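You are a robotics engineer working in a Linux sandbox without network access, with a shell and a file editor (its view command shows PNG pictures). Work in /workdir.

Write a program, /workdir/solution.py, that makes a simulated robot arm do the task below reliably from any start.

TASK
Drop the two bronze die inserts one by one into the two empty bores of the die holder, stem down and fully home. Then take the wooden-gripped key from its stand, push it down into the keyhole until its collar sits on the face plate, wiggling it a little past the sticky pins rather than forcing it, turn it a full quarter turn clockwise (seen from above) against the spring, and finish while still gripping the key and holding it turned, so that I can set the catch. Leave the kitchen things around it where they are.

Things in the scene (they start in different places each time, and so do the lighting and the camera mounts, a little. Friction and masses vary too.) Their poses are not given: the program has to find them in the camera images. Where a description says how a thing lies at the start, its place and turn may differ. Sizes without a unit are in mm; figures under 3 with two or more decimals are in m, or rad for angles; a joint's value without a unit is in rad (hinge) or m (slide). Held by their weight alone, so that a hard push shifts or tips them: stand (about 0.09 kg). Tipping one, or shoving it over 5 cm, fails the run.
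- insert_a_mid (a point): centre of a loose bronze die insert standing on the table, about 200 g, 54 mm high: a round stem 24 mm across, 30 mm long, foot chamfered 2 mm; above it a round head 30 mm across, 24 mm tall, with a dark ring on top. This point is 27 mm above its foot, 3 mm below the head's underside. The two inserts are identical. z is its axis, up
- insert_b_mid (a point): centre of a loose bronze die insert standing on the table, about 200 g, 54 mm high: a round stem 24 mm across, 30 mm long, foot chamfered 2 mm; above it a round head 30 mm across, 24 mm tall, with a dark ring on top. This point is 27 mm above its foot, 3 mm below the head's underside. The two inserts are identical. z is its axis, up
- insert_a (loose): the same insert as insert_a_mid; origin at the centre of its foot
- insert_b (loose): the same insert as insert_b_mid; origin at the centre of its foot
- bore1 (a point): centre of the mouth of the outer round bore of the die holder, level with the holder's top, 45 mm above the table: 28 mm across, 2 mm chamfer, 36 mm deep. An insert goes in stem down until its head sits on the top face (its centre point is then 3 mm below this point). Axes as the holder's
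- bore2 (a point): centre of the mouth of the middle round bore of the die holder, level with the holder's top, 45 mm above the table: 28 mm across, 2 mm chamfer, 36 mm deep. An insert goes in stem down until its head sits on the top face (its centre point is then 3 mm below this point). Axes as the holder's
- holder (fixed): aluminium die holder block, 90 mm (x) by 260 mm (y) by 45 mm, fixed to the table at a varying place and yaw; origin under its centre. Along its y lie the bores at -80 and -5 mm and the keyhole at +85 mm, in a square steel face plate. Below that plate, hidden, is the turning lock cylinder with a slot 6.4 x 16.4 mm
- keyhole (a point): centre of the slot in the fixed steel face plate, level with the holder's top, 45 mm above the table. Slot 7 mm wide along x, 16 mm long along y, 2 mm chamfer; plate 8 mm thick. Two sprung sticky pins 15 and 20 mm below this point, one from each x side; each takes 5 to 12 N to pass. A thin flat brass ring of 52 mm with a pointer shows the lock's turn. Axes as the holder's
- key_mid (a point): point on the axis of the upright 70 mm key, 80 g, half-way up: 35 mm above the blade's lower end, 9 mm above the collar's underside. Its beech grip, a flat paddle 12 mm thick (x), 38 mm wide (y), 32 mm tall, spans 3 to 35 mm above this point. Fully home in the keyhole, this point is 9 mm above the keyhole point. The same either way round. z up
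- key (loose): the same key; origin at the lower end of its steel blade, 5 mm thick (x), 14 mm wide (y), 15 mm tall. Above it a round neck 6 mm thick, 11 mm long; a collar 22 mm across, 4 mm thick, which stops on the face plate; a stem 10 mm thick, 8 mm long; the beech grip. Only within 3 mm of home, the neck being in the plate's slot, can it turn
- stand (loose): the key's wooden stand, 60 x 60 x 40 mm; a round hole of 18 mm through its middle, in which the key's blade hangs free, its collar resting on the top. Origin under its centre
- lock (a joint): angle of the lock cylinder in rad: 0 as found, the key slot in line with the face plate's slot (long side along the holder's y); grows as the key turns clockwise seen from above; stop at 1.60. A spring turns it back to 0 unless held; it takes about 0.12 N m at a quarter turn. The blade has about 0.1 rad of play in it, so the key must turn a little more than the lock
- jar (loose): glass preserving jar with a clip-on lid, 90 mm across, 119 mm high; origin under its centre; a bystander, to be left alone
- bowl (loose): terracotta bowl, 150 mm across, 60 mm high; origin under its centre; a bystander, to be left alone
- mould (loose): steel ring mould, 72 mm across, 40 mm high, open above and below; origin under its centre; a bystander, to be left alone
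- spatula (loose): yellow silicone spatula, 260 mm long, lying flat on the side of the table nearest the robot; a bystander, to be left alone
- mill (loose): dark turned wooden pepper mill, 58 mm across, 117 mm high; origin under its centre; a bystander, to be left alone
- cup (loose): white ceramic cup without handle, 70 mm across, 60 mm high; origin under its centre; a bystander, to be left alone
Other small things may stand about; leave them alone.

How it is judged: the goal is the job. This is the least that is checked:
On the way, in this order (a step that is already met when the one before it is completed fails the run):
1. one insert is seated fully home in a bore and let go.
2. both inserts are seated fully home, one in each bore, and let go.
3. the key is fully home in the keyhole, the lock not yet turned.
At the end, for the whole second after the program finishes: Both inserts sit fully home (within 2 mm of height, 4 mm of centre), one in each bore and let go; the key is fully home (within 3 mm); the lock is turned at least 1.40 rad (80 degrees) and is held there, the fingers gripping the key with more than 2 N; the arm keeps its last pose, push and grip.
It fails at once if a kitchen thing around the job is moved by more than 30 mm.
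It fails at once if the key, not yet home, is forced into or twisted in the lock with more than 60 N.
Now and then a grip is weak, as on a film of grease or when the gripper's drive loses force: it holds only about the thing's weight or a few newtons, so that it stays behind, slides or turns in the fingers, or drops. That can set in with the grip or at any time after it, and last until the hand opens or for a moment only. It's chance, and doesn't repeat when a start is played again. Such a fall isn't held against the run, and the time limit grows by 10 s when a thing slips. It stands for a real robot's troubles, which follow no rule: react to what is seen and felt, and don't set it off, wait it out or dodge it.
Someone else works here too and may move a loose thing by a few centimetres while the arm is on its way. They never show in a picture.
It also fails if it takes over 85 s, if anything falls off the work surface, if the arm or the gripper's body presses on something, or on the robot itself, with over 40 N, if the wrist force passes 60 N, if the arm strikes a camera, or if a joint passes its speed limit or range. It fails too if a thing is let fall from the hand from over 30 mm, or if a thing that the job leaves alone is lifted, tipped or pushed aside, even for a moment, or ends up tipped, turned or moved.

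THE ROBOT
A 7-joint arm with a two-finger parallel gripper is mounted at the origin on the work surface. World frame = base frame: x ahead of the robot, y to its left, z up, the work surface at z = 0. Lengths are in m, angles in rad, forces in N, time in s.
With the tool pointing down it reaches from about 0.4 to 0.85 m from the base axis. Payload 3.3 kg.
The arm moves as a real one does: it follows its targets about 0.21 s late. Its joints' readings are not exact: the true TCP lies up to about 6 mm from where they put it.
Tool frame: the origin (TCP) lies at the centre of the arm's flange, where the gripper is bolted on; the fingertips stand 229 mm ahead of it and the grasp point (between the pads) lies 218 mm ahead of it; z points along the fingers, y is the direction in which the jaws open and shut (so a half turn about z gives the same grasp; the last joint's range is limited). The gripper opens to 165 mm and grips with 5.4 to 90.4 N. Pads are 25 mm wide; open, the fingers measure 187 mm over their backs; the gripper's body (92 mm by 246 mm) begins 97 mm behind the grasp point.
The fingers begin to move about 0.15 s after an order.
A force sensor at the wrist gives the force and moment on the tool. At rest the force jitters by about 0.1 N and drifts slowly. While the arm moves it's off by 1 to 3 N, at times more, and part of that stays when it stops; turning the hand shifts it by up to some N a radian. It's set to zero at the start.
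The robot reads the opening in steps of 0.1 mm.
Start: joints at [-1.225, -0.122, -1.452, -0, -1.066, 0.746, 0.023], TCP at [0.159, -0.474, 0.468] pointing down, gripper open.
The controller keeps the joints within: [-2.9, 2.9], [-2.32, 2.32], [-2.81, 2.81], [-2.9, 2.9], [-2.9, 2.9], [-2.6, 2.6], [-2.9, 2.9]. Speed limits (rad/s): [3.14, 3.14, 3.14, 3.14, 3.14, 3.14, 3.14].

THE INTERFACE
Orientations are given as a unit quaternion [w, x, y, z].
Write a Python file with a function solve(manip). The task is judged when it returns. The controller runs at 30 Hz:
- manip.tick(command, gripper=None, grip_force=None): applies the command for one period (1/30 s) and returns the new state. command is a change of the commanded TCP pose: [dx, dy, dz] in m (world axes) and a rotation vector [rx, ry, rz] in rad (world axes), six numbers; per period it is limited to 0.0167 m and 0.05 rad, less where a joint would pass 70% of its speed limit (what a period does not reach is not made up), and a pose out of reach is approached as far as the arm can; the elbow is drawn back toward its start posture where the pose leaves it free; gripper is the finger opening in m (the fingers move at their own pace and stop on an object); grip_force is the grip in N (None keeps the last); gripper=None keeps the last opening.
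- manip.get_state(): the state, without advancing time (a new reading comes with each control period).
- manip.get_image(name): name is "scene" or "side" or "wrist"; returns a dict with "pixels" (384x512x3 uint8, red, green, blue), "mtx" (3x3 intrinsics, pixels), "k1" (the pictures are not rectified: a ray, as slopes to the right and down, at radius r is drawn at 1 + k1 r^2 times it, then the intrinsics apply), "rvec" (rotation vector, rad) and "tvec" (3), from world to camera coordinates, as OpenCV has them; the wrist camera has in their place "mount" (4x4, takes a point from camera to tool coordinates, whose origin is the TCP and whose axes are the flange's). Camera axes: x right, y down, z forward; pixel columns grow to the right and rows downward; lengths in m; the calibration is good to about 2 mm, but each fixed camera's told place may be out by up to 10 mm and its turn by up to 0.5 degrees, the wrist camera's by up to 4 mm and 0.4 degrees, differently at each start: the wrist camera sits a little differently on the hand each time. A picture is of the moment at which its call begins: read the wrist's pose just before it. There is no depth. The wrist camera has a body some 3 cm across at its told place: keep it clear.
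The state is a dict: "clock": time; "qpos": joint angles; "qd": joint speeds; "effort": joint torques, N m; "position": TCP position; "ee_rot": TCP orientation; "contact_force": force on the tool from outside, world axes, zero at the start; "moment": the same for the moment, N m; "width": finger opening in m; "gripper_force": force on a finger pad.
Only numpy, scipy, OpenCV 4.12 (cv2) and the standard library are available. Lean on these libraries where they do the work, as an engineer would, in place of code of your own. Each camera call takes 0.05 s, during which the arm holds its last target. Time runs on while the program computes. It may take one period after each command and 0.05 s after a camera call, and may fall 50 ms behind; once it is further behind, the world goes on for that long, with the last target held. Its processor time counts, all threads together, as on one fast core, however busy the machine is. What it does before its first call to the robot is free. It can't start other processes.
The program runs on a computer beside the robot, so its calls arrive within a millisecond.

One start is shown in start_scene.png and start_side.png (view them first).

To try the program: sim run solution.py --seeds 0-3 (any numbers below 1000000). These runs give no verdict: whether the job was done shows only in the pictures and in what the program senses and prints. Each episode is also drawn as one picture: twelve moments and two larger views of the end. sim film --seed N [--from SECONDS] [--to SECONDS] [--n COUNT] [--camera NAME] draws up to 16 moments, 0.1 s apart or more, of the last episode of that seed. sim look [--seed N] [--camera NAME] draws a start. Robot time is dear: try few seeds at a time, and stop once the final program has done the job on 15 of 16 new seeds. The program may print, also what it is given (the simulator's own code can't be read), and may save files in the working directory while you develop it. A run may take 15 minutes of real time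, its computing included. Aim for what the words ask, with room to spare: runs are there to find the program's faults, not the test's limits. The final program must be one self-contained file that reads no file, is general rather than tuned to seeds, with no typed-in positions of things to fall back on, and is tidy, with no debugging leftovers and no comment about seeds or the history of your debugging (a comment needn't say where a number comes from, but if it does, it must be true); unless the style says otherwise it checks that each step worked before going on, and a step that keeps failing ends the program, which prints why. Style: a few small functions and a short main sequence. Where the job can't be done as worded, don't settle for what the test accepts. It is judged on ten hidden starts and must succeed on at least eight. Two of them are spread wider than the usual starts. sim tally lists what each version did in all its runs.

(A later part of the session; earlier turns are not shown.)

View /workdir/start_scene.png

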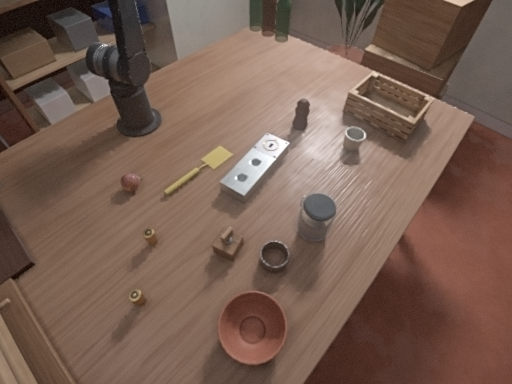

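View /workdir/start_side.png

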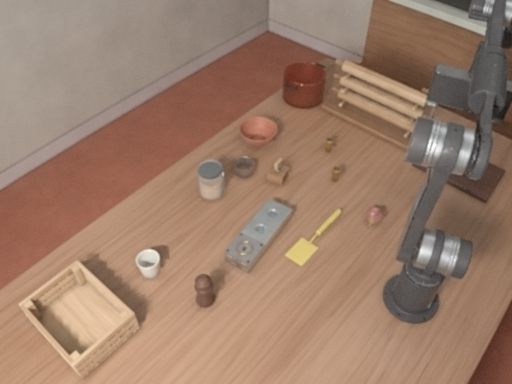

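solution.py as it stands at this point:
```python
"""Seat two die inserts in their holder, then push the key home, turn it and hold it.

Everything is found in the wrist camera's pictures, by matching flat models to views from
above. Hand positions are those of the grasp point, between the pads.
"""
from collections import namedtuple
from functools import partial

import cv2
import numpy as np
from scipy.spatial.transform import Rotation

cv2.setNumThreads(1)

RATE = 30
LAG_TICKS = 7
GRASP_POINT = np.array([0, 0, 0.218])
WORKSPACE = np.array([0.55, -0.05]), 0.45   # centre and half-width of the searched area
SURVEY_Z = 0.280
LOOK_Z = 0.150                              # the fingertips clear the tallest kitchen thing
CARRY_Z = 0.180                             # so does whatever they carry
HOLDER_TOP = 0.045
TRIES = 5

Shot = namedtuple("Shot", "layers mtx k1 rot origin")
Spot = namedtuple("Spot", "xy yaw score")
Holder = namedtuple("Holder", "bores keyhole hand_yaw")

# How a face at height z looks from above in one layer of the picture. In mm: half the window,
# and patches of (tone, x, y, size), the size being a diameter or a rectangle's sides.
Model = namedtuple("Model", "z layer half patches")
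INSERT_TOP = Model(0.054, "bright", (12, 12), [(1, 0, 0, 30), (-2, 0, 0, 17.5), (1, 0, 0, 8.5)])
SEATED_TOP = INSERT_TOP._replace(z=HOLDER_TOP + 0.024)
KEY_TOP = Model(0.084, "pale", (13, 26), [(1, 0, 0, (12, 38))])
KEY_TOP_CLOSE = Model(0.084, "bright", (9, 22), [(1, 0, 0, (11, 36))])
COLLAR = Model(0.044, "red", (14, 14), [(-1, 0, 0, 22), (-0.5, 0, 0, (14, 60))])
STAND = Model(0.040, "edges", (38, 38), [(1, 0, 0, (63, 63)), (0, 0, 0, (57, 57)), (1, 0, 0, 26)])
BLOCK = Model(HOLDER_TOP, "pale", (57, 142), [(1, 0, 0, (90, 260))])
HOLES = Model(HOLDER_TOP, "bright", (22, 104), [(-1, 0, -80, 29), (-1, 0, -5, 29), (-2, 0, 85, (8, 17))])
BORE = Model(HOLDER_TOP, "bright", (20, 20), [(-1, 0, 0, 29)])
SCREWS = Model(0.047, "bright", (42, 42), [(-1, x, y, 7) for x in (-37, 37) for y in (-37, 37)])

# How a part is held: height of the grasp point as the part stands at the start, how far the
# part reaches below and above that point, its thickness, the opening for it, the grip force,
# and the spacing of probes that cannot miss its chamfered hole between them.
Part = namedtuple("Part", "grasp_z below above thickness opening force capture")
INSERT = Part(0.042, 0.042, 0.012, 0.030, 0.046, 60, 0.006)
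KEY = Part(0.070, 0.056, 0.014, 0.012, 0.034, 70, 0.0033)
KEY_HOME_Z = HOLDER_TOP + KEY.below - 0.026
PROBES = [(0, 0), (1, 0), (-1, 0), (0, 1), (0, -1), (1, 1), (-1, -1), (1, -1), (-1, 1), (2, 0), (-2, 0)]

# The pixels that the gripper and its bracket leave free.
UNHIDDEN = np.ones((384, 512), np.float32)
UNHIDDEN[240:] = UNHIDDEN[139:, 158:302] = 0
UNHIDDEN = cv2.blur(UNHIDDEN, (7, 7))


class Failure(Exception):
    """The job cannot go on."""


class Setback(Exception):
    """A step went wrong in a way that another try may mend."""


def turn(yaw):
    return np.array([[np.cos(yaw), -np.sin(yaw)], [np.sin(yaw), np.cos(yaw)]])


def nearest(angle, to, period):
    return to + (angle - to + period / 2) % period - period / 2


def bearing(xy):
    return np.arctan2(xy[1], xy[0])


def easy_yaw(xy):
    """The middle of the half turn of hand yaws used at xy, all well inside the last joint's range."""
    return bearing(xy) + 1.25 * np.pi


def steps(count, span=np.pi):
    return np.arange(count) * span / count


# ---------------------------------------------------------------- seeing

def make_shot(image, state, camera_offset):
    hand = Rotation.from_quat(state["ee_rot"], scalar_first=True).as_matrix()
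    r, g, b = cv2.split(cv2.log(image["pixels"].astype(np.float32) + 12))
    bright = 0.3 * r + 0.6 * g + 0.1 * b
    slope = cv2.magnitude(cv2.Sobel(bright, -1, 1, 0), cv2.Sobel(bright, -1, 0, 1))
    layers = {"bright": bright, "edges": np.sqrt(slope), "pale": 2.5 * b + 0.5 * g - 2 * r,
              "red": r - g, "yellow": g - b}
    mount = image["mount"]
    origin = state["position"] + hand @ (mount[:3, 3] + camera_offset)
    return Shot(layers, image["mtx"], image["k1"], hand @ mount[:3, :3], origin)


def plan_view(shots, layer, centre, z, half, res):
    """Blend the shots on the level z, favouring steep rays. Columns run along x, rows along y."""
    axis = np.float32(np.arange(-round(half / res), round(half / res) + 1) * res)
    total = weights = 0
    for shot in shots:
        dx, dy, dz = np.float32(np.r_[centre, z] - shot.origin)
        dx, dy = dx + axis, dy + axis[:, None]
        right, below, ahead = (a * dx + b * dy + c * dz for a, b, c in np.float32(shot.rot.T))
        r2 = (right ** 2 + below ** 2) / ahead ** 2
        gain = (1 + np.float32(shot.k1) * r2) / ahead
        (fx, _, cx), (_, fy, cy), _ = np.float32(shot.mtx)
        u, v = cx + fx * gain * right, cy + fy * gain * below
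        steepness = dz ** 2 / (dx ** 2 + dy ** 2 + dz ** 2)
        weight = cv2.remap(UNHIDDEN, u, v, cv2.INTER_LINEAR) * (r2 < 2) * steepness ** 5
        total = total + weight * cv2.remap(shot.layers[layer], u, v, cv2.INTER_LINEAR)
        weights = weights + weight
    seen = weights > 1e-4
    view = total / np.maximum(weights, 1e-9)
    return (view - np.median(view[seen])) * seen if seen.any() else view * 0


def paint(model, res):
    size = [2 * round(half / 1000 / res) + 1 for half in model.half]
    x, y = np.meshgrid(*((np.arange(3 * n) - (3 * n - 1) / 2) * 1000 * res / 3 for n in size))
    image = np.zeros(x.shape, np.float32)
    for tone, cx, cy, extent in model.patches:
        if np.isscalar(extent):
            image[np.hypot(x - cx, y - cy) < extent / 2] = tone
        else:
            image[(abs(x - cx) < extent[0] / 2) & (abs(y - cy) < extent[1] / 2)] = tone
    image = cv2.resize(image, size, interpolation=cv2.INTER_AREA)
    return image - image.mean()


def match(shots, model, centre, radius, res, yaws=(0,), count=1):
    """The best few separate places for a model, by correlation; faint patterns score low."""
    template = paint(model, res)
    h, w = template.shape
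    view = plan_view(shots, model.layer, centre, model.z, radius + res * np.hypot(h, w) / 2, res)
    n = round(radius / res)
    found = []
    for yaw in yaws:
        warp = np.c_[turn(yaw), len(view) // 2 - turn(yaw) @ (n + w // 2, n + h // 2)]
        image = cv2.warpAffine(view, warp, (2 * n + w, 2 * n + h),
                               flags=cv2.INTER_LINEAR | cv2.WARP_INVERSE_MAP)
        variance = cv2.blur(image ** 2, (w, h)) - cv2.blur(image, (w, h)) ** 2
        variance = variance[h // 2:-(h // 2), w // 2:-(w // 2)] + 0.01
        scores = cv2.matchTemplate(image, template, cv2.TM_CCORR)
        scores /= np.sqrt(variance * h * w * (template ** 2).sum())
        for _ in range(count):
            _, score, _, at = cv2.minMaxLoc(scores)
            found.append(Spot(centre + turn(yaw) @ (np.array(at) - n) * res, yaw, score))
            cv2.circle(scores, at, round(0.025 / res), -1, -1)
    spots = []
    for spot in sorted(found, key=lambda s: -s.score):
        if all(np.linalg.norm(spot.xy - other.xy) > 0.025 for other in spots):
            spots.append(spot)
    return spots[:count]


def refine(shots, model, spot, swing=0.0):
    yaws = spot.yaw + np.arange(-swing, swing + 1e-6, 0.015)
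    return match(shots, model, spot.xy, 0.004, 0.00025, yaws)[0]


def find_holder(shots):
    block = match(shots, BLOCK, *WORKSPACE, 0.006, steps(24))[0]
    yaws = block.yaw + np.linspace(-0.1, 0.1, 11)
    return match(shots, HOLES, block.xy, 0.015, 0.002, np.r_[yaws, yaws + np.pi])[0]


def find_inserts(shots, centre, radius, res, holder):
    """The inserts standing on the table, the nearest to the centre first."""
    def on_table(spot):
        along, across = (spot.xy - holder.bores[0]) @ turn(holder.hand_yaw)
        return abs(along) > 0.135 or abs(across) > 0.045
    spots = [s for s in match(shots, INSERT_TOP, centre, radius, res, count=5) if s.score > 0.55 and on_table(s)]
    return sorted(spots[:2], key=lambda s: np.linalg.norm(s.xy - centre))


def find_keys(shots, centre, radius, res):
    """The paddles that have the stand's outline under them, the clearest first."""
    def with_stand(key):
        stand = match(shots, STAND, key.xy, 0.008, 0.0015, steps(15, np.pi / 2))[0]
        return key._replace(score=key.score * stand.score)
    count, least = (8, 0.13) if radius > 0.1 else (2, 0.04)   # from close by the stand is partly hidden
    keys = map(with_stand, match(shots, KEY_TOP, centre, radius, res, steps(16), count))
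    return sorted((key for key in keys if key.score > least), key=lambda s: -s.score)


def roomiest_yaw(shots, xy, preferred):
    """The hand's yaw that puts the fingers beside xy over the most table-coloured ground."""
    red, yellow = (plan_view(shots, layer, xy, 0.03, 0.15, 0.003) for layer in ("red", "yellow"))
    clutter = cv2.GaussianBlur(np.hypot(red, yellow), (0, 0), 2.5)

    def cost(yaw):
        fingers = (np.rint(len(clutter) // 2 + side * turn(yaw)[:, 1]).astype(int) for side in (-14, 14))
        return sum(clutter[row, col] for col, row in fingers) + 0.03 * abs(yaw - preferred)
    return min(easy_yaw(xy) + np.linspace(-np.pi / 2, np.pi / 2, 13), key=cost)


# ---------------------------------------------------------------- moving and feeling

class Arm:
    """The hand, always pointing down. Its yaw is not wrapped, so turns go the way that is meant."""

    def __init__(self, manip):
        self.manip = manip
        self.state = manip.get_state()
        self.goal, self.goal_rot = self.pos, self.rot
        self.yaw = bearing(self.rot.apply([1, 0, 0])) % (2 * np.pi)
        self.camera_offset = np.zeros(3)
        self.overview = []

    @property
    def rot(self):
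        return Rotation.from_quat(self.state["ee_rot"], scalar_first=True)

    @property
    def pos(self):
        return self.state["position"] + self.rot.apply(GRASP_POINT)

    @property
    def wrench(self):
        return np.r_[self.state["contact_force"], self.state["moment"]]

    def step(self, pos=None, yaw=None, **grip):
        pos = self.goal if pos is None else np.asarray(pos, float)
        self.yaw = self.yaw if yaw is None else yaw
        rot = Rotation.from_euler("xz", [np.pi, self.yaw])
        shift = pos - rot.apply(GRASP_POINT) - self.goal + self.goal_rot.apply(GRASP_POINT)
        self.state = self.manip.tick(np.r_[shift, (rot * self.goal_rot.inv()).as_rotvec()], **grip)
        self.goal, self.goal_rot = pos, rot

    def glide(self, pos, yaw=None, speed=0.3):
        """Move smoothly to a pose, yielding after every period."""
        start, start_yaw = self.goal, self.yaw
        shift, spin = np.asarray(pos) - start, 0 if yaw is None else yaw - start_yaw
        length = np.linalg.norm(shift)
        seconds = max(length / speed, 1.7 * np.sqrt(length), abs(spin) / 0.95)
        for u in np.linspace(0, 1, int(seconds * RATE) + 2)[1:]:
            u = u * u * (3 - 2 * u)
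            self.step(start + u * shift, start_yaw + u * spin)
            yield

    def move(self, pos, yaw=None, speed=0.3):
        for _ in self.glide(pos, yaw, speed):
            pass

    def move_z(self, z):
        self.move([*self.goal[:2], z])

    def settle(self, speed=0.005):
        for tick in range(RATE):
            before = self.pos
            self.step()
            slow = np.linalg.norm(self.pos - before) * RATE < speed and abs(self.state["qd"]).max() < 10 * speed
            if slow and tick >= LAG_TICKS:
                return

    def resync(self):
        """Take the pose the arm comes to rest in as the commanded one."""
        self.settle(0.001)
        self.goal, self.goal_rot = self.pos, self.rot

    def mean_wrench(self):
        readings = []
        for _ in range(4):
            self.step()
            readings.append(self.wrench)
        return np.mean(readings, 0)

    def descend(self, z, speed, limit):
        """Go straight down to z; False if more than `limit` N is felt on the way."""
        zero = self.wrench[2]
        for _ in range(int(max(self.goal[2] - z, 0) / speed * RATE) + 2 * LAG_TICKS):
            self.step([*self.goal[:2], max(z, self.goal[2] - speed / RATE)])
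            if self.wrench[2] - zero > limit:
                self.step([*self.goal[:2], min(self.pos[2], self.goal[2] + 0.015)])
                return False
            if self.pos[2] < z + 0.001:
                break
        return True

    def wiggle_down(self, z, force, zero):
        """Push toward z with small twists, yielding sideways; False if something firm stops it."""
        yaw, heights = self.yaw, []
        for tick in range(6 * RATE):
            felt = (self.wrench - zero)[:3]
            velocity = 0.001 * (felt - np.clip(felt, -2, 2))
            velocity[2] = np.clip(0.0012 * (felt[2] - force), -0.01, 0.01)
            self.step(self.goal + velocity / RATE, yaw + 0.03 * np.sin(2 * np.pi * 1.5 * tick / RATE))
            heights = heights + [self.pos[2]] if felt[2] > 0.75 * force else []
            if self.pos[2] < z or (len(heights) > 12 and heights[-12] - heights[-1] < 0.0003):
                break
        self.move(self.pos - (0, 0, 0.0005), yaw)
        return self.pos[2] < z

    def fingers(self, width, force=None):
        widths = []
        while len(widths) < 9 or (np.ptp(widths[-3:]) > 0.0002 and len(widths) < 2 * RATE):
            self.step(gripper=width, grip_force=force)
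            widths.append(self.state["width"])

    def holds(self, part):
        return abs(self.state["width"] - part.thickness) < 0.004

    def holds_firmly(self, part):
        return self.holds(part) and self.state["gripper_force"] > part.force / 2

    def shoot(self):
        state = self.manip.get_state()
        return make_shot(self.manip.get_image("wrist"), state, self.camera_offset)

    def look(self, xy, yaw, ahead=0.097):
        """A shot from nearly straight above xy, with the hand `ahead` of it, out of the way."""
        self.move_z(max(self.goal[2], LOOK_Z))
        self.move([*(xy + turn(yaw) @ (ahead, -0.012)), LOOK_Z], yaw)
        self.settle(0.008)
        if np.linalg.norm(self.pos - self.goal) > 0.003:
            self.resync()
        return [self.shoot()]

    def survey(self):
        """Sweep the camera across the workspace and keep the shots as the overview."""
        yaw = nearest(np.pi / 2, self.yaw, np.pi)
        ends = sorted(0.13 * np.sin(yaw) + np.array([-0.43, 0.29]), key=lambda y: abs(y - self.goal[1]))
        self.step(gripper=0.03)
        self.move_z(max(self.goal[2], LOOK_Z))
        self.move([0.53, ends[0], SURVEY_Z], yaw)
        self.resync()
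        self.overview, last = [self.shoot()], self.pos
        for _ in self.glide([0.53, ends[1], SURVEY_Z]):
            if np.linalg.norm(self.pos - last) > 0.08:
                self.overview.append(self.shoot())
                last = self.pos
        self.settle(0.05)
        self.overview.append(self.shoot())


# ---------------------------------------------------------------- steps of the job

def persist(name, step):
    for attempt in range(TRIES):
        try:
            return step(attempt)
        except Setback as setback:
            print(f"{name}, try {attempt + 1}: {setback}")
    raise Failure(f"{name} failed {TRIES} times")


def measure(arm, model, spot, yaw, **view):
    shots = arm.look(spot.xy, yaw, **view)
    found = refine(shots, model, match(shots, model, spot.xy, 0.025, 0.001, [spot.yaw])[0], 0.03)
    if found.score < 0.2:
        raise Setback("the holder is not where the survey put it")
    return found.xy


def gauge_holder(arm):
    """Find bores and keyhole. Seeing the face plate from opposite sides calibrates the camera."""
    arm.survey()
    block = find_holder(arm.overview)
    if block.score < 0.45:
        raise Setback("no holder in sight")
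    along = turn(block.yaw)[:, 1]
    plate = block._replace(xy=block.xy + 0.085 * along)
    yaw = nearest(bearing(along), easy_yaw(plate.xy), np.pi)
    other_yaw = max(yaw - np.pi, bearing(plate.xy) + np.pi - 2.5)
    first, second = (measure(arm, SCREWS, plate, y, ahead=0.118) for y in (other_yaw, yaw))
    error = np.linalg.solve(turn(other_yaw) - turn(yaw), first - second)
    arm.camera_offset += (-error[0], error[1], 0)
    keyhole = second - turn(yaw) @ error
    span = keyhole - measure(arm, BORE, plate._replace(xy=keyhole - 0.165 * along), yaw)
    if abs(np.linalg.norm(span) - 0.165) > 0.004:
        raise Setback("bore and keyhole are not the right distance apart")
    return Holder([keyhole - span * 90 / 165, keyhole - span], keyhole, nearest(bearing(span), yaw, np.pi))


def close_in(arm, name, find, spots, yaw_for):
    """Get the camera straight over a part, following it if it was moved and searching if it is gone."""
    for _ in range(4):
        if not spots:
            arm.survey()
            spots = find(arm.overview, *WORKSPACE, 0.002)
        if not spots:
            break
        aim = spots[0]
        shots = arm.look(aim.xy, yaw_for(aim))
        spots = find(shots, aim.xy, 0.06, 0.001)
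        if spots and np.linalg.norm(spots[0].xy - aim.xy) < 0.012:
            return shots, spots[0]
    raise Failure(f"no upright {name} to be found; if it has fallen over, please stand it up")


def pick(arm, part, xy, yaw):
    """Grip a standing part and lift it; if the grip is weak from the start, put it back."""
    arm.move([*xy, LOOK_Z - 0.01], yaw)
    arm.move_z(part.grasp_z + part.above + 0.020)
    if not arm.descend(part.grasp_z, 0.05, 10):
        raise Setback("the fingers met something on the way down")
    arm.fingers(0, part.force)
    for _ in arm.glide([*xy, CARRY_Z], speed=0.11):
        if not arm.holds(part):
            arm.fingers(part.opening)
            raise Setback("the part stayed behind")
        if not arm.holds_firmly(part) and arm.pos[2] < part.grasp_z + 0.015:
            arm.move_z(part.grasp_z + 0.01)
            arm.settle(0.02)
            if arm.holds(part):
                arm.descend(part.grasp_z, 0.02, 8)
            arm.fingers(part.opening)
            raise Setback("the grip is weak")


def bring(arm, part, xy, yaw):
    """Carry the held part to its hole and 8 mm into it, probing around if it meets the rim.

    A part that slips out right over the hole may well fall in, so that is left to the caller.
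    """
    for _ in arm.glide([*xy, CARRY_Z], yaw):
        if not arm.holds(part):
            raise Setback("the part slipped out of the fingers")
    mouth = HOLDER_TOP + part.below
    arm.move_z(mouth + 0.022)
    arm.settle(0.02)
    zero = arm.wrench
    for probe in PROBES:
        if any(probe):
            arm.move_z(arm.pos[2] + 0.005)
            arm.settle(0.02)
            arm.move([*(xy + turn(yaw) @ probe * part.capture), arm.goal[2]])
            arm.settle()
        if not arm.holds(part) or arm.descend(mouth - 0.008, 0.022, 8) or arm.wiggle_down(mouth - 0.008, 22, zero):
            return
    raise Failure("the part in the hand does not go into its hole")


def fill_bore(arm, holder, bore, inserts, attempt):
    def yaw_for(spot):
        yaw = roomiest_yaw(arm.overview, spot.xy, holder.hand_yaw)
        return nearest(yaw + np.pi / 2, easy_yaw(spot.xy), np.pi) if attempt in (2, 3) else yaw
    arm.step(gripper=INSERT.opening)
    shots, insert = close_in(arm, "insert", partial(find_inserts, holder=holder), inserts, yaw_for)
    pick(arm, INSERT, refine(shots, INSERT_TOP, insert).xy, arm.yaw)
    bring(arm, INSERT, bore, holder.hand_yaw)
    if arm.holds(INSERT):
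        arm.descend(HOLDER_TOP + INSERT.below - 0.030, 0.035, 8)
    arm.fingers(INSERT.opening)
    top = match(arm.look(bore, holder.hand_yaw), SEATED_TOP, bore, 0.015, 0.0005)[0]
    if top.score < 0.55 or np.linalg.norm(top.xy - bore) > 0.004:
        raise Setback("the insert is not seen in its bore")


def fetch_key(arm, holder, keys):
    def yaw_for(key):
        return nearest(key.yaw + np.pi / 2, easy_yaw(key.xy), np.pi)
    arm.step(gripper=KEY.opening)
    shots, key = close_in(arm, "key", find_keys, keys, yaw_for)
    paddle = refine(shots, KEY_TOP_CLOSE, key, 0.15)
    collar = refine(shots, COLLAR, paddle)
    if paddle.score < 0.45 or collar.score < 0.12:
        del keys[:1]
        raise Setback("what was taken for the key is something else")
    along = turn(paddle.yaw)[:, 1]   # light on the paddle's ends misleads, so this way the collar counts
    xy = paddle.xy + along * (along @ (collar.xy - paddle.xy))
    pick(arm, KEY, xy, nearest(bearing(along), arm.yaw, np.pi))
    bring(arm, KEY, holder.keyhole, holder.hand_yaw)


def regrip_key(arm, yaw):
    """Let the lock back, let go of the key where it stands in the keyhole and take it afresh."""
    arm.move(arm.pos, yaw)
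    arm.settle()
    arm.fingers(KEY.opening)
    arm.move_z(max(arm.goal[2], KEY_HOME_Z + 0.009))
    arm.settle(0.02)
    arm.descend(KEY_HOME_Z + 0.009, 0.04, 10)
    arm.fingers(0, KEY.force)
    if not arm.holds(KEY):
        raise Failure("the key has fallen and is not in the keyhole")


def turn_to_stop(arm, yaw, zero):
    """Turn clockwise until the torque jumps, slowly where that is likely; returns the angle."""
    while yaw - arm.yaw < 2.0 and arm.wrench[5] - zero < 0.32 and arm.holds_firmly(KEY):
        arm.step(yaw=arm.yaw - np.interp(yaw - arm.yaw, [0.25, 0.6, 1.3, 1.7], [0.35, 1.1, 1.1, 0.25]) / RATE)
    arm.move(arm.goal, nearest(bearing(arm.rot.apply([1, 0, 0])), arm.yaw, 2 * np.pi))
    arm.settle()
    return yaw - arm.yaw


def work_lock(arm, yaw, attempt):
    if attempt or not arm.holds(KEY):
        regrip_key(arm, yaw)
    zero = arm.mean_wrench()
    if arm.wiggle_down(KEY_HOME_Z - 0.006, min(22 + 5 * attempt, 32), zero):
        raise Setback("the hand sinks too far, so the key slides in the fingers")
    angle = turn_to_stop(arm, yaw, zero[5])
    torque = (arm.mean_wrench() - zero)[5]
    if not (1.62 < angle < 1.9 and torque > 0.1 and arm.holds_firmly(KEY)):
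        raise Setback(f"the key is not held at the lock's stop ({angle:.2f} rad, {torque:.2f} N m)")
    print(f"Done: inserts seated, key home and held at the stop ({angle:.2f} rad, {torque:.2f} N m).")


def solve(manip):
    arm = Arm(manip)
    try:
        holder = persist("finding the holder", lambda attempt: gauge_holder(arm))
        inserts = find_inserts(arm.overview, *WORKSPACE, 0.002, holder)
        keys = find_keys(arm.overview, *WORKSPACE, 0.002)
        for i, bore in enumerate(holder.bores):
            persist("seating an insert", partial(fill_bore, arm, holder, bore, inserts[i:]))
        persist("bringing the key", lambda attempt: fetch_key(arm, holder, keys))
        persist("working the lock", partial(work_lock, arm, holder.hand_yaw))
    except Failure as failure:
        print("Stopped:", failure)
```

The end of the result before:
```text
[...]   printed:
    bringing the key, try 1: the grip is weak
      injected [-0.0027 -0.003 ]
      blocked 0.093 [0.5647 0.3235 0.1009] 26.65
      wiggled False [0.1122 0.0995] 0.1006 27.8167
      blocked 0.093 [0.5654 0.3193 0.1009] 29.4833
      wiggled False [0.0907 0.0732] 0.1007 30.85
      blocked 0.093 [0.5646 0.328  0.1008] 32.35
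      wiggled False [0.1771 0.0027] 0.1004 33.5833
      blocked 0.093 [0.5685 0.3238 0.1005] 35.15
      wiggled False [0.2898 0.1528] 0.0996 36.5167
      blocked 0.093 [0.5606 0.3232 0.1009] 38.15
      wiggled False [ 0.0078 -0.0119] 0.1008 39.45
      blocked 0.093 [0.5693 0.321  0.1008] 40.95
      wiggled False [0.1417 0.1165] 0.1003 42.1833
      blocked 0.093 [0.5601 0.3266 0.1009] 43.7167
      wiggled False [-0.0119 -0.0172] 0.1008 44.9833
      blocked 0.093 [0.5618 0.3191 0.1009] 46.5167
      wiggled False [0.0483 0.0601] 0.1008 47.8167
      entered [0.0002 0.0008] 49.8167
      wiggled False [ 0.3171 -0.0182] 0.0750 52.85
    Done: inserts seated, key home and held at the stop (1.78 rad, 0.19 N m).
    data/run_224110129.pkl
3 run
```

```bash
cd /workdir; python3 - <<'E'
import pickle,glob,numpy as np
for f in sorted(glob.glob('data/run*'))[-28:]:
    shots,log=pickle.load(open(f,'rb')); p=None; out=[]
    for c,k,s in log:
        g=round(s['gripper_force']/8)
        if g!=p: out.append('%.1f:%.0f(%.1f)'%(s['clock'],s['gripper_force'],s['width']*1000))
        p=g
    print(f[9:18],' '.join(out[1:]))
E
sed -i 's/0.046, 60, 0.006)/0.046, 60, 0.005)/; s/0.034, 70, 0.0033)/0.034, 70, 0.0025)/; s/# and the spacing of probes that cannot miss its chamfered hole between them./# and the spacing of the probes with which its hole is felt for./; s/force capture/force spacing/; s/part.capture/part.spacing/' solution.py; cat solution.py
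```

```text
221186195 15.8:60(28.5) 17.3:60(28.4) 17.3:60(28.4) 18.2:0(29.3)
221195694 15.9:60(28.5) 15.9:60(28.4) 17.7:0(29.3)
221331357 15.0:60(28.5) 15.0:60(28.4) 17.8:0(29.3) 19.2:4(0.4) 19.6:0(37.2) 25.6:60(28.5) 25.6:60(28.4) 27.3:21(28.8) 27.3:15(28.9) 27.3:60(28.5) 27.4:60(28.3) 31.1:60(28.3) 31.3:0(29.4) 36.9:70(11.7)
221473445 15.6:70(11.7) 17.2:0(12.5)
221474714 15.4:70(11.7) 17.7:0(12.5)
221477598 15.7:70(11.7) 18.1:0(12.5)
221478575 15.6:70(11.7) 18.0:0(12.5)
221946018 15.9:60(28.5) 15.9:60(28.4) 22.3:0(29.4) 29.5:60(28.5) 29.5:60(28.4) 36.4:0(29.4) 42.2:70(11.7)
221947618 15.3:60(28.5) 15.4:60(28.4) 21.2:0(29.4) 26.9:60(28.5) 26.9:60(28.4) 32.6:0(29.4) 38.6:70(11.7)
221953911 16.1:60(28.5) 16.2:60(28.4) 22.8:0(29.4) 29.3:60(28.5) 29.3:60(28.4) 29.9:25(28.7) 29.9:15(28.9) 30.0:60(28.3) 30.1:60(28.3) 34.9:60(28.3) 34.9:60(28.3) 35.3:60(28.3) 35.5:0(29.3) 41.5:70(11.7)
221969981 15.5:60(28.5) 15.5:60(28.4) 21.7:0(29.4) 27.7:60(28.5) 27.7:60(28.4) 33.6:0(29.4) 40.7:70(11.7)
222203910 15.7:60(28.5) 15.7:60(28.4) 21.3:0(29.4) 28.6:60(28.5) 28.6:60(28.4) 30.1:60(28.4) 30.2:60(28.4) 34.5:0(29.4) 40.1:70(11.7)
222204603 15.6:60(28.5) 15.6:60(28.4) 22.1:0(29.4) 28.5:60(28.5) 28.5:60(28.4) 35.1:0(29.4) 41.0:70(11.7)
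222239653 15.8:60(28.5) 15.8:60(28.4) 22.5:0(29.4) 28.7:60(28.5) 28.7:60(28.4) 30.3:45(28.5) 30.3:25(28.8) 30.4:60(28.4) 30.4:60(28.3) 34.6:60(28.3) 34.8:0(29.3) 40.4:70(11.7)
222242276 16.1:60(28.5) 16.1:60(28.4) 22.7:0(29.4) 28.3:60(28.5) 28.4:60(28.4) 34.2:0(29.4) 40.2:70(11.7)
222478583 15.6:60(28.5) 15.6:60(28.4) 21.8:0(29.4) 28.2:60(28.5) 28.2:60(28.4) 34.9:0(29.4) 41.2:70(11.7)
222522846 15.7:60(28.5) 15.7:60(28.4) 18.7:27(28.7) 18.7:18(28.9) 18.8:60(28.4) 18.9:60(28.3) 20.8:60(28.3) 21.0:0(29.3) 26.6:60(28.5) 26.6:60(28.4) 32.2:0(29.4) 37.8:70(11.7)
222528943 15.8:60(28.5) 15.8:60(28.4) 22.2:0(29.4) 28.6:60(28.5) 28.6:60(28.4) 35.4:0(29.4) 42.7:70(11.7)
222559081 15.5:60(28.5) 15.6:60(28.4) 18.9:26(28.7) 18.9:17(28.9) 18.9:60(28.4) 19.0:60(28.2) 20.9:60(28.2) 21.1:0(29.2) 27.7:60(28.5) 27.9:45(28.5) 28.0:23(28.8) 28.0:19(28.9) 29.3:0(29.9) 34.3:60(28.5) 34.6:60(28.4) 36.7:60(28.4) 36.8:60(28.4) 38.0:60(28.4) 38.0:60(28.4) 38.9:60(28.4) 38.9:60(28.4) 39.8:60(28.4) 39.9:60(28.4) 40.4:0(29.4) 46.3:70(11.7)
223107975 15.5:60(28.5) 15.5:60(28.4) 24.7:61(28.4) 25.3:5(29.4) 25.3:13(39.9) 25.7:12(45.8) 25.7:2(45.9) 31.3:60(28.5) 31.3:60(28.4) 41.1:60(28.4) 42.3:60(28.4) 45.8:1(29.5) 52.9:70(11.7)
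223340920 16.0:60(28.5) 16.0:60(28.4) 16.2:45(28.5) 16.2:14(28.9) 16.2:9(29.1) 17.5:0(30.1) 21.8:60(28.5) 21.8:60(28.4) 29.1:60(28.4) 29.5:60(28.4) 32.1:60(28.4) 32.5:60(28.4) 33.5:60(28.4) 34.1:60(28.4) 34.7:60(28.4) 35.3:60(28.4) 36.0:60(28.4) 36.5:60(28.4) 37.3:60(28.4) 37.4:60(28.4) 37.9:60(28.4) 38.2:60(28.4) 39.1:60(28.4) 39.8:60(28.4) 40.4:60(28.4) 41.0:60(28.4) 41.6:60(28.4) 42.1:60(28.4) 43.0:60(28.4) 43.1:60(28.4)
223499553 15.9:70(11.7)
223503103 15.6:70(11.7)
223503920 16.1:70(11.7)
223887191 16.1:60(28.5) 16.1:60(28.4) 21.5:60(28.4) 22.3:60(28.4) 25.0:61(28.4) 25.4:5(29.4) 25.4:12(39.9) 25.8:11(45.8) 25.9:0(45.9) 31.8:60(28.5) 31.8:60(28.4) 46.4:61(28.4) 46.7:4(29.4) 46.8:8(34.1) 46.8:13(42.9) 47.1:12(45.8) 47.2:0(45.9) 54.2:70(11.7)
224050101 16.8:70(11.7) 17.0:30(11.9) 17.0:13(12.0) 17.1:10(12.0) 18.4:0(13.0) 22.5:70(11.7)
224068475 16.0:70(11.7) 16.2:30(11.9) 16.2:9(12.0) 16.3:3(12.0) 21.7:70(11.7)
224110129 16.2:70(11.7) 16.4:22(11.9) 16.5:7(12.0) 16.5:3(12.0) 21.9:70(11.7)
"""Seat two die inserts in their holder, then push the key home, turn it and hold it.

Everything is found in the wrist camera's pictures, by matching flat models to views from
above. Hand positions are those of the grasp point, between the pads.
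"""
from collections import namedtuple
from functools import partial

import cv2
import numpy as np
from scipy.spatial.transform import Rotation

cv2.setNumThreads(1)

RATE = 30
LAG_TICKS = 7
GRASP_POINT = np.array([0, 0, 0.218])
WORKSPACE = np.array([0.55, -0.05]), 0.45   # centre and half-width of the searched area
SURVEY_Z = 0.280
LOOK_Z = 0.150                              # the fingertips clear the tallest kitchen thing
CARRY_Z = 0.180                             # so does whatever they carry
HOLDER_TOP = 0.045
TRIES = 5

Shot = namedtuple("Shot", "layers mtx k1 rot origin")
Spot = namedtuple("Spot", "xy yaw score")
Holder = namedtuple("Holder", "bores keyhole hand_yaw")

# How a face at height z looks from above in one layer of the picture. In mm: half the window,
# and patches of (tone, x, y, size), the size being a diameter or a rectangle's sides.
Model = namedtuple("Model", "z layer half patches")
INSERT_TOP = Model(0.054, "bright", (12, 12), [(1, 0, 0, 30), (-2, 0, 0, 17.5), (1, 0, 0, 8.5)])
SEATED_TOP = INSERT_TOP._replace(z=HOLDER_TOP + 0.024)
KEY_TOP = Model(0.084, "pale", (13, 26), [(1, 0, 0, (12, 38))])
KEY_TOP_CLOSE = Model(0.084, "bright", (9, 22), [(1, 0, 0, (11, 36))])
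COLLAR = Model(0.044, "red", (14, 14), [(-1, 0, 0, 22), (-0.5, 0, 0, (14, 60))])
STAND = Model(0.040, "edges", (38, 38), [(1, 0, 0, (63, 63)), (0, 0, 0, (57, 57)), (1, 0, 0, 26)])
BLOCK = Model(HOLDER_TOP, "pale", (57, 142), [(1, 0, 0, (90, 260))])
HOLES = Model(HOLDER_TOP, "bright", (22, 104), [(-1, 0, -80, 29), (-1, 0, -5, 29), (-2, 0, 85, (8, 17))])
BORE = Model(HOLDER_TOP, "bright", (20, 20), [(-1, 0, 0, 29)])
SCREWS = Model(0.047, "bright", (42, 42), [(-1, x, y, 7) for x in (-37, 37) for y in (-37, 37)])

# How a part is held: height of the grasp point as the part stands at the start, how far the
# part reaches below and above that point, its thickness, the opening for it, the grip force,
# and the spacing of the probes with which its hole is felt for.
Part = namedtuple("Part", "grasp_z below above thickness opening force spacing")
INSERT = Part(0.042, 0.042, 0.012, 0.030, 0.046, 60, 0.005)
KEY = Part(0.070, 0.056, 0.014, 0.012, 0.034, 70, 0.0025)
KEY_HOME_Z = HOLDER_TOP + KEY.below - 0.026
PROBES = [(0, 0), (1, 0), (-1, 0), (0, 1), (0, -1), (1, 1), (-1, -1), (1, -1), (-1, 1), (2, 0), (-2, 0)]

# The pixels that the gripper and its bracket leave free.
UNHIDDEN = np.ones((384, 512), np.float32)
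UNHIDDEN[240:] = UNHIDDEN[139:, 158:302] = 0
UNHIDDEN = cv2.blur(UNHIDDEN, (7, 7))


class Failure(Exception):
    """The job cannot go on."""


class Setback(Exception):
    """A step went wrong in a way that another try may mend."""


def turn(yaw):
    return np.array([[np.cos(yaw), -np.sin(yaw)], [np.sin(yaw), np.cos(yaw)]])


def nearest(angle, to, period):
    return to + (angle - to + period / 2) % period - period / 2


def bearing(xy):
    return np.arctan2(xy[1], xy[0])


def easy_yaw(xy):
    """The middle of the half turn of hand yaws used at xy, all well inside the last joint's range."""
    return bearing(xy) + 1.25 * np.pi


def steps(count, span=np.pi):
    return np.arange(count) * span / count


# ---------------------------------------------------------------- seeing

def make_shot(image, state, camera_offset):
    hand = Rotation.from_quat(state["ee_rot"], scalar_first=True).as_matrix()
    r, g, b = cv2.split(cv2.log(image["pixels"].astype(np.float32) + 12))
    bright = 0.3 * r + 0.6 * g + 0.1 * b
    slope = cv2.magnitude(cv2.Sobel(bright, -1, 1, 0), cv2.Sobel(bright, -1, 0, 1))
    layers = {"bright": bright, "edges": np.sqrt(slope), "pale": 2.5 * b + 0.5 * g - 2 * r,
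              "red": r - g, "yellow": g - b}
    mount = image["mount"]
    origin = state["position"] + hand @ (mount[:3, 3] + camera_offset)
    return Shot(layers, image["mtx"], image["k1"], hand @ mount[:3, :3], origin)


def plan_view(shots, layer, centre, z, half, res):
    """Blend the shots on the level z, favouring steep rays. Columns run along x, rows along y."""
    axis = np.float32(np.arange(-round(half / res), round(half / res) + 1) * res)
    total = weights = 0
    for shot in shots:
        dx, dy, dz = np.float32(np.r_[centre, z] - shot.origin)
        dx, dy = dx + axis, dy + axis[:, None]
        right, below, ahead = (a * dx + b * dy + c * dz for a, b, c in np.float32(shot.rot.T))
        r2 = (right ** 2 + below ** 2) / ahead ** 2
        gain = (1 + np.float32(shot.k1) * r2) / ahead
        (fx, _, cx), (_, fy, cy), _ = np.float32(shot.mtx)
        u, v = cx + fx * gain * right, cy + fy * gain * below
        steepness = dz ** 2 / (dx ** 2 + dy ** 2 + dz ** 2)
        weight = cv2.remap(UNHIDDEN, u, v, cv2.INTER_LINEAR) * (r2 < 2) * steepness ** 5
        total = total + weight * cv2.remap(shot.layers[layer], u, v, cv2.INTER_LINEAR)
        weights = weights + weight
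    seen = weights > 1e-4
    view = total / np.maximum(weights, 1e-9)
    return (view - np.median(view[seen])) * seen if seen.any() else view * 0


def paint(model, res):
    size = [2 * round(half / 1000 / res) + 1 for half in model.half]
    x, y = np.meshgrid(*((np.arange(3 * n) - (3 * n - 1) / 2) * 1000 * res / 3 for n in size))
    image = np.zeros(x.shape, np.float32)
    for tone, cx, cy, extent in model.patches:
        if np.isscalar(extent):
            image[np.hypot(x - cx, y - cy) < extent / 2] = tone
        else:
            image[(abs(x - cx) < extent[0] / 2) & (abs(y - cy) < extent[1] / 2)] = tone
    image = cv2.resize(image, size, interpolation=cv2.INTER_AREA)
    return image - image.mean()


def match(shots, model, centre, radius, res, yaws=(0,), count=1):
    """The best few separate places for a model, by correlation; faint patterns score low."""
    template = paint(model, res)
    h, w = template.shape
    view = plan_view(shots, model.layer, centre, model.z, radius + res * np.hypot(h, w) / 2, res)
    n = round(radius / res)
    found = []
    for yaw in yaws:
        warp = np.c_[turn(yaw), len(view) // 2 - turn(yaw) @ (n + w // 2, n + h // 2)]
        image = cv2.warpAffine(view, warp, (2 * n + w, 2 * n + h),
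                               flags=cv2.INTER_LINEAR | cv2.WARP_INVERSE_MAP)
        variance = cv2.blur(image ** 2, (w, h)) - cv2.blur(image, (w, h)) ** 2
        variance = variance[h // 2:-(h // 2), w // 2:-(w // 2)] + 0.01
        scores = cv2.matchTemplate(image, template, cv2.TM_CCORR)
        scores /= np.sqrt(variance * h * w * (template ** 2).sum())
        for _ in range(count):
            _, score, _, at = cv2.minMaxLoc(scores)
            found.append(Spot(centre + turn(yaw) @ (np.array(at) - n) * res, yaw, score))
            cv2.circle(scores, at, round(0.025 / res), -1, -1)
    spots = []
    for spot in sorted(found, key=lambda s: -s.score):
        if all(np.linalg.norm(spot.xy - other.xy) > 0.025 for other in spots):
            spots.append(spot)
    return spots[:count]


def refine(shots, model, spot, swing=0.0):
    yaws = spot.yaw + np.arange(-swing, swing + 1e-6, 0.015)
    return match(shots, model, spot.xy, 0.004, 0.00025, yaws)[0]


def find_holder(shots):
    block = match(shots, BLOCK, *WORKSPACE, 0.006, steps(24))[0]
    yaws = block.yaw + np.linspace(-0.1, 0.1, 11)
    return match(shots, HOLES, block.xy, 0.015, 0.002, np.r_[yaws, yaws + np.pi])[0]


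def find_inserts(shots, centre, radius, res, holder):
    """The inserts standing on the table, the nearest to the centre first."""
    def on_table(spot):
        along, across = (spot.xy - holder.bores[0]) @ turn(holder.hand_yaw)
        return abs(along) > 0.135 or abs(across) > 0.045
    spots = [s for s in match(shots, INSERT_TOP, centre, radius, res, count=5) if s.score > 0.55 and on_table(s)]
    return sorted(spots[:2], key=lambda s: np.linalg.norm(s.xy - centre))


def find_keys(shots, centre, radius, res):
    """The paddles that have the stand's outline under them, the clearest first."""
    def with_stand(key):
        stand = match(shots, STAND, key.xy, 0.008, 0.0015, steps(15, np.pi / 2))[0]
        return key._replace(score=key.score * stand.score)
    count, least = (8, 0.13) if radius > 0.1 else (2, 0.04)   # from close by the stand is partly hidden
    keys = map(with_stand, match(shots, KEY_TOP, centre, radius, res, steps(16), count))
    return sorted((key for key in keys if key.score > least), key=lambda s: -s.score)


def roomiest_yaw(shots, xy, preferred):
    """The hand's yaw that puts the fingers beside xy over the most table-coloured ground."""
    red, yellow = (plan_view(shots, layer, xy, 0.03, 0.15, 0.003) for layer in ("red", "yellow"))
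    clutter = cv2.GaussianBlur(np.hypot(red, yellow), (0, 0), 2.5)

    def cost(yaw):
        fingers = (np.rint(len(clutter) // 2 + side * turn(yaw)[:, 1]).astype(int) for side in (-14, 14))
        return sum(clutter[row, col] for col, row in fingers) + 0.03 * abs(yaw - preferred)
    return min(easy_yaw(xy) + np.linspace(-np.pi / 2, np.pi / 2, 13), key=cost)


# ---------------------------------------------------------------- moving and feeling

class Arm:
    """The hand, always pointing down. Its yaw is not wrapped, so turns go the way that is meant."""

    def __init__(self, manip):
        self.manip = manip
        self.state = manip.get_state()
        self.goal, self.goal_rot = self.pos, self.rot
        self.yaw = bearing(self.rot.apply([1, 0, 0])) % (2 * np.pi)
        self.camera_offset = np.zeros(3)
        self.overview = []

    @property
    def rot(self):
        return Rotation.from_quat(self.state["ee_rot"], scalar_first=True)

    @property
    def pos(self):
        return self.state["position"] + self.rot.apply(GRASP_POINT)

    @property
    def wrench(self):
        return np.r_[self.state["contact_force"], self.state["moment"]]

    def step(self, pos=None, yaw=None, **grip):
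        pos = self.goal if pos is None else np.asarray(pos, float)
        self.yaw = self.yaw if yaw is None else yaw
        rot = Rotation.from_euler("xz", [np.pi, self.yaw])
        shift = pos - rot.apply(GRASP_POINT) - self.goal + self.goal_rot.apply(GRASP_POINT)
        self.state = self.manip.tick(np.r_[shift, (rot * self.goal_rot.inv()).as_rotvec()], **grip)
        self.goal, self.goal_rot = pos, rot

    def glide(self, pos, yaw=None, speed=0.3):
        """Move smoothly to a pose, yielding after every period."""
        start, start_yaw = self.goal, self.yaw
        shift, spin = np.asarray(pos) - start, 0 if yaw is None else yaw - start_yaw
        length = np.linalg.norm(shift)
        seconds = max(length / speed, 1.7 * np.sqrt(length), abs(spin) / 0.95)
        for u in np.linspace(0, 1, int(seconds * RATE) + 2)[1:]:
            u = u * u * (3 - 2 * u)
            self.step(start + u * shift, start_yaw + u * spin)
            yield

    def move(self, pos, yaw=None, speed=0.3):
        for _ in self.glide(pos, yaw, speed):
            pass

    def move_z(self, z):
        self.move([*self.goal[:2], z])

    def settle(self, speed=0.005):
        for tick in range(RATE):
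            before = self.pos
            self.step()
            slow = np.linalg.norm(self.pos - before) * RATE < speed and abs(self.state["qd"]).max() < 10 * speed
            if slow and tick >= LAG_TICKS:
                return

    def resync(self):
        """Take the pose the arm comes to rest in as the commanded one."""
        self.settle(0.001)
        self.goal, self.goal_rot = self.pos, self.rot

    def mean_wrench(self):
        readings = []
        for _ in range(4):
            self.step()
            readings.append(self.wrench)
        return np.mean(readings, 0)

    def descend(self, z, speed, limit):
        """Go straight down to z; False if more than `limit` N is felt on the way."""
        zero = self.wrench[2]
        for _ in range(int(max(self.goal[2] - z, 0) / speed * RATE) + 2 * LAG_TICKS):
            self.step([*self.goal[:2], max(z, self.goal[2] - speed / RATE)])
            if self.wrench[2] - zero > limit:
                self.step([*self.goal[:2], min(self.pos[2], self.goal[2] + 0.015)])
                return False
            if self.pos[2] < z + 0.001:
                break
        return True

    def wiggle_down(self, z, force, zero):
        """Push toward z with small twists, yielding sideways; False if something firm stops it."""
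        yaw, heights = self.yaw, []
        for tick in range(6 * RATE):
            felt = (self.wrench - zero)[:3]
            velocity = 0.001 * (felt - np.clip(felt, -2, 2))
            velocity[2] = np.clip(0.0012 * (felt[2] - force), -0.01, 0.01)
            self.step(self.goal + velocity / RATE, yaw + 0.03 * np.sin(2 * np.pi * 1.5 * tick / RATE))
            heights = heights + [self.pos[2]] if felt[2] > 0.75 * force else []
            if self.pos[2] < z or (len(heights) > 12 and heights[-12] - heights[-1] < 0.0003):
                break
        self.move(self.pos - (0, 0, 0.0005), yaw)
        return self.pos[2] < z

    def fingers(self, width, force=None):
        widths = []
        while len(widths) < 9 or (np.ptp(widths[-3:]) > 0.0002 and len(widths) < 2 * RATE):
            self.step(gripper=width, grip_force=force)
            widths.append(self.state["width"])

    def holds(self, part):
        return abs(self.state["width"] - part.thickness) < 0.004

    def holds_firmly(self, part):
        return self.holds(part) and self.state["gripper_force"] > part.force / 2

    def shoot(self):
        state = self.manip.get_state()
        return make_shot(self.manip.get_image("wrist"), state, self.camera_offset)

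    def look(self, xy, yaw, ahead=0.097):
        """A shot from nearly straight above xy, with the hand `ahead` of it, out of the way."""
        self.move_z(max(self.goal[2], LOOK_Z))
        self.move([*(xy + turn(yaw) @ (ahead, -0.012)), LOOK_Z], yaw)
        self.settle(0.008)
        if np.linalg.norm(self.pos - self.goal) > 0.003:
            self.resync()
        return [self.shoot()]

    def survey(self):
        """Sweep the camera across the workspace and keep the shots as the overview."""
        yaw = nearest(np.pi / 2, self.yaw, np.pi)
        ends = sorted(0.13 * np.sin(yaw) + np.array([-0.43, 0.29]), key=lambda y: abs(y - self.goal[1]))
        self.step(gripper=0.03)
        self.move_z(max(self.goal[2], LOOK_Z))
        self.move([0.53, ends[0], SURVEY_Z], yaw)
        self.resync()
        self.overview, last = [self.shoot()], self.pos
        for _ in self.glide([0.53, ends[1], SURVEY_Z]):
            if np.linalg.norm(self.pos - last) > 0.08:
                self.overview.append(self.shoot())
                last = self.pos
        self.settle(0.05)
        self.overview.append(self.shoot())


# ---------------------------------------------------------------- steps of the job

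def persist(name, step):
    for attempt in range(TRIES):
        try:
            return step(attempt)
        except Setback as setback:
            print(f"{name}, try {attempt + 1}: {setback}")
    raise Failure(f"{name} failed {TRIES} times")


def measure(arm, model, spot, yaw, **view):
    shots = arm.look(spot.xy, yaw, **view)
    found = refine(shots, model, match(shots, model, spot.xy, 0.025, 0.001, [spot.yaw])[0], 0.03)
    if found.score < 0.2:
        raise Setback("the holder is not where the survey put it")
    return found.xy


def gauge_holder(arm):
    """Find bores and keyhole. Seeing the face plate from opposite sides calibrates the camera."""
    arm.survey()
    block = find_holder(arm.overview)
    if block.score < 0.45:
        raise Setback("no holder in sight")
    along = turn(block.yaw)[:, 1]
    plate = block._replace(xy=block.xy + 0.085 * along)
    yaw = nearest(bearing(along), easy_yaw(plate.xy), np.pi)
    other_yaw = max(yaw - np.pi, bearing(plate.xy) + np.pi - 2.5)
    first, second = (measure(arm, SCREWS, plate, y, ahead=0.118) for y in (other_yaw, yaw))
    error = np.linalg.solve(turn(other_yaw) - turn(yaw), first - second)
    arm.camera_offset += (-error[0], error[1], 0)
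    keyhole = second - turn(yaw) @ error
    span = keyhole - measure(arm, BORE, plate._replace(xy=keyhole - 0.165 * along), yaw)
    if abs(np.linalg.norm(span) - 0.165) > 0.004:
        raise Setback("bore and keyhole are not the right distance apart")
    return Holder([keyhole - span * 90 / 165, keyhole - span], keyhole, nearest(bearing(span), yaw, np.pi))


def close_in(arm, name, find, spots, yaw_for):
    """Get the camera straight over a part, following it if it was moved and searching if it is gone."""
    for _ in range(4):
        if not spots:
            arm.survey()
            spots = find(arm.overview, *WORKSPACE, 0.002)
        if not spots:
            break
        aim = spots[0]
        shots = arm.look(aim.xy, yaw_for(aim))
        spots = find(shots, aim.xy, 0.06, 0.001)
        if spots and np.linalg.norm(spots[0].xy - aim.xy) < 0.012:
            return shots, spots[0]
    raise Failure(f"no upright {name} to be found; if it has fallen over, please stand it up")


def pick(arm, part, xy, yaw):
    """Grip a standing part and lift it; if the grip is weak from the start, put it back."""
    arm.move([*xy, LOOK_Z - 0.01], yaw)
    arm.move_z(part.grasp_z + part.above + 0.020)
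    if not arm.descend(part.grasp_z, 0.05, 10):
        raise Setback("the fingers met something on the way down")
    arm.fingers(0, part.force)
    for _ in arm.glide([*xy, CARRY_Z], speed=0.11):
        if not arm.holds(part):
            arm.fingers(part.opening)
            raise Setback("the part stayed behind")
        if not arm.holds_firmly(part) and arm.pos[2] < part.grasp_z + 0.015:
            arm.move_z(part.grasp_z + 0.01)
            arm.settle(0.02)
            if arm.holds(part):
                arm.descend(part.grasp_z, 0.02, 8)
            arm.fingers(part.opening)
            raise Setback("the grip is weak")


def bring(arm, part, xy, yaw):
    """Carry the held part to its hole and 8 mm into it, probing around if it meets the rim.

    A part that slips out right over the hole may well fall in, so that is left to the caller.
    """
    for _ in arm.glide([*xy, CARRY_Z], yaw):
        if not arm.holds(part):
            raise Setback("the part slipped out of the fingers")
    mouth = HOLDER_TOP + part.below
    arm.move_z(mouth + 0.022)
    arm.settle(0.02)
    zero = arm.wrench
    for probe in PROBES:
        if any(probe):
            arm.move_z(arm.pos[2] + 0.005)
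            arm.settle(0.02)
            arm.move([*(xy + turn(yaw) @ probe * part.spacing), arm.goal[2]])
            arm.settle()
        if not arm.holds(part) or arm.descend(mouth - 0.008, 0.022, 8) or arm.wiggle_down(mouth - 0.008, 22, zero):
            return
    raise Failure("the part in the hand does not go into its hole")


def fill_bore(arm, holder, bore, inserts, attempt):
    def yaw_for(spot):
        yaw = roomiest_yaw(arm.overview, spot.xy, holder.hand_yaw)
        return nearest(yaw + np.pi / 2, easy_yaw(spot.xy), np.pi) if attempt in (2, 3) else yaw
    arm.step(gripper=INSERT.opening)
    shots, insert = close_in(arm, "insert", partial(find_inserts, holder=holder), inserts, yaw_for)
    pick(arm, INSERT, refine(shots, INSERT_TOP, insert).xy, arm.yaw)
    bring(arm, INSERT, bore, holder.hand_yaw)
    if arm.holds(INSERT):
        arm.descend(HOLDER_TOP + INSERT.below - 0.030, 0.035, 8)
    arm.fingers(INSERT.opening)
    top = match(arm.look(bore, holder.hand_yaw), SEATED_TOP, bore, 0.015, 0.0005)[0]
    if top.score < 0.55 or np.linalg.norm(top.xy - bore) > 0.004:
        raise Setback("the insert is not seen in its bore")


def fetch_key(arm, holder, keys):
    def yaw_for(key):
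        return nearest(key.yaw + np.pi / 2, easy_yaw(key.xy), np.pi)
    arm.step(gripper=KEY.opening)
    shots, key = close_in(arm, "key", find_keys, keys, yaw_for)
    paddle = refine(shots, KEY_TOP_CLOSE, key, 0.15)
    collar = refine(shots, COLLAR, paddle)
    if paddle.score < 0.45 or collar.score < 0.12:
        del keys[:1]
        raise Setback("what was taken for the key is something else")
    along = turn(paddle.yaw)[:, 1]   # light on the paddle's ends misleads, so this way the collar counts
    xy = paddle.xy + along * (along @ (collar.xy - paddle.xy))
    pick(arm, KEY, xy, nearest(bearing(along), arm.yaw, np.pi))
    bring(arm, KEY, holder.keyhole, holder.hand_yaw)


def regrip_key(arm, yaw):
    """Let the lock back, let go of the key where it stands in the keyhole and take it afresh."""
    arm.move(arm.pos, yaw)
    arm.settle()
    arm.fingers(KEY.opening)
    arm.move_z(max(arm.goal[2], KEY_HOME_Z + 0.009))
    arm.settle(0.02)
    arm.descend(KEY_HOME_Z + 0.009, 0.04, 10)
    arm.fingers(0, KEY.force)
    if not arm.holds(KEY):
        raise Failure("the key has fallen and is not in the keyhole")


def turn_to_stop(arm, yaw, zero):
    """Turn clockwise until the torque jumps, slowly where that is likely; returns the angle."""
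    while yaw - arm.yaw < 2.0 and arm.wrench[5] - zero < 0.32 and arm.holds_firmly(KEY):
        arm.step(yaw=arm.yaw - np.interp(yaw - arm.yaw, [0.25, 0.6, 1.3, 1.7], [0.35, 1.1, 1.1, 0.25]) / RATE)
    arm.move(arm.goal, nearest(bearing(arm.rot.apply([1, 0, 0])), arm.yaw, 2 * np.pi))
    arm.settle()
    return yaw - arm.yaw


def work_lock(arm, yaw, attempt):
    if attempt or not arm.holds(KEY):
        regrip_key(arm, yaw)
    zero = arm.mean_wrench()
    if arm.wiggle_down(KEY_HOME_Z - 0.006, min(22 + 5 * attempt, 32), zero):
        raise Setback("the hand sinks too far, so the key slides in the fingers")
    angle = turn_to_stop(arm, yaw, zero[5])
    torque = (arm.mean_wrench() - zero)[5]
    if not (1.62 < angle < 1.9 and torque > 0.1 and arm.holds_firmly(KEY)):
        raise Setback(f"the key is not held at the lock's stop ({angle:.2f} rad, {torque:.2f} N m)")
    print(f"Done: inserts seated, key home and held at the stop ({angle:.2f} rad, {torque:.2f} N m).")


def solve(manip):
    arm = Arm(manip)
    try:
        holder = persist("finding the holder", lambda attempt: gauge_holder(arm))
        inserts = find_inserts(arm.overview, *WORKSPACE, 0.002, holder)
        keys = find_keys(arm.overview, *WORKSPACE, 0.002)
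        for i, bore in enumerate(holder.bores):
            persist("seating an insert", partial(fill_bore, arm, holder, bore, inserts[i:]))
        persist("bringing the key", lambda attempt: fetch_key(arm, holder, keys))
        persist("working the lock", partial(work_lock, arm, holder.hand_yaw))
    except Failure as failure:
        print("Stopped:", failure)
```

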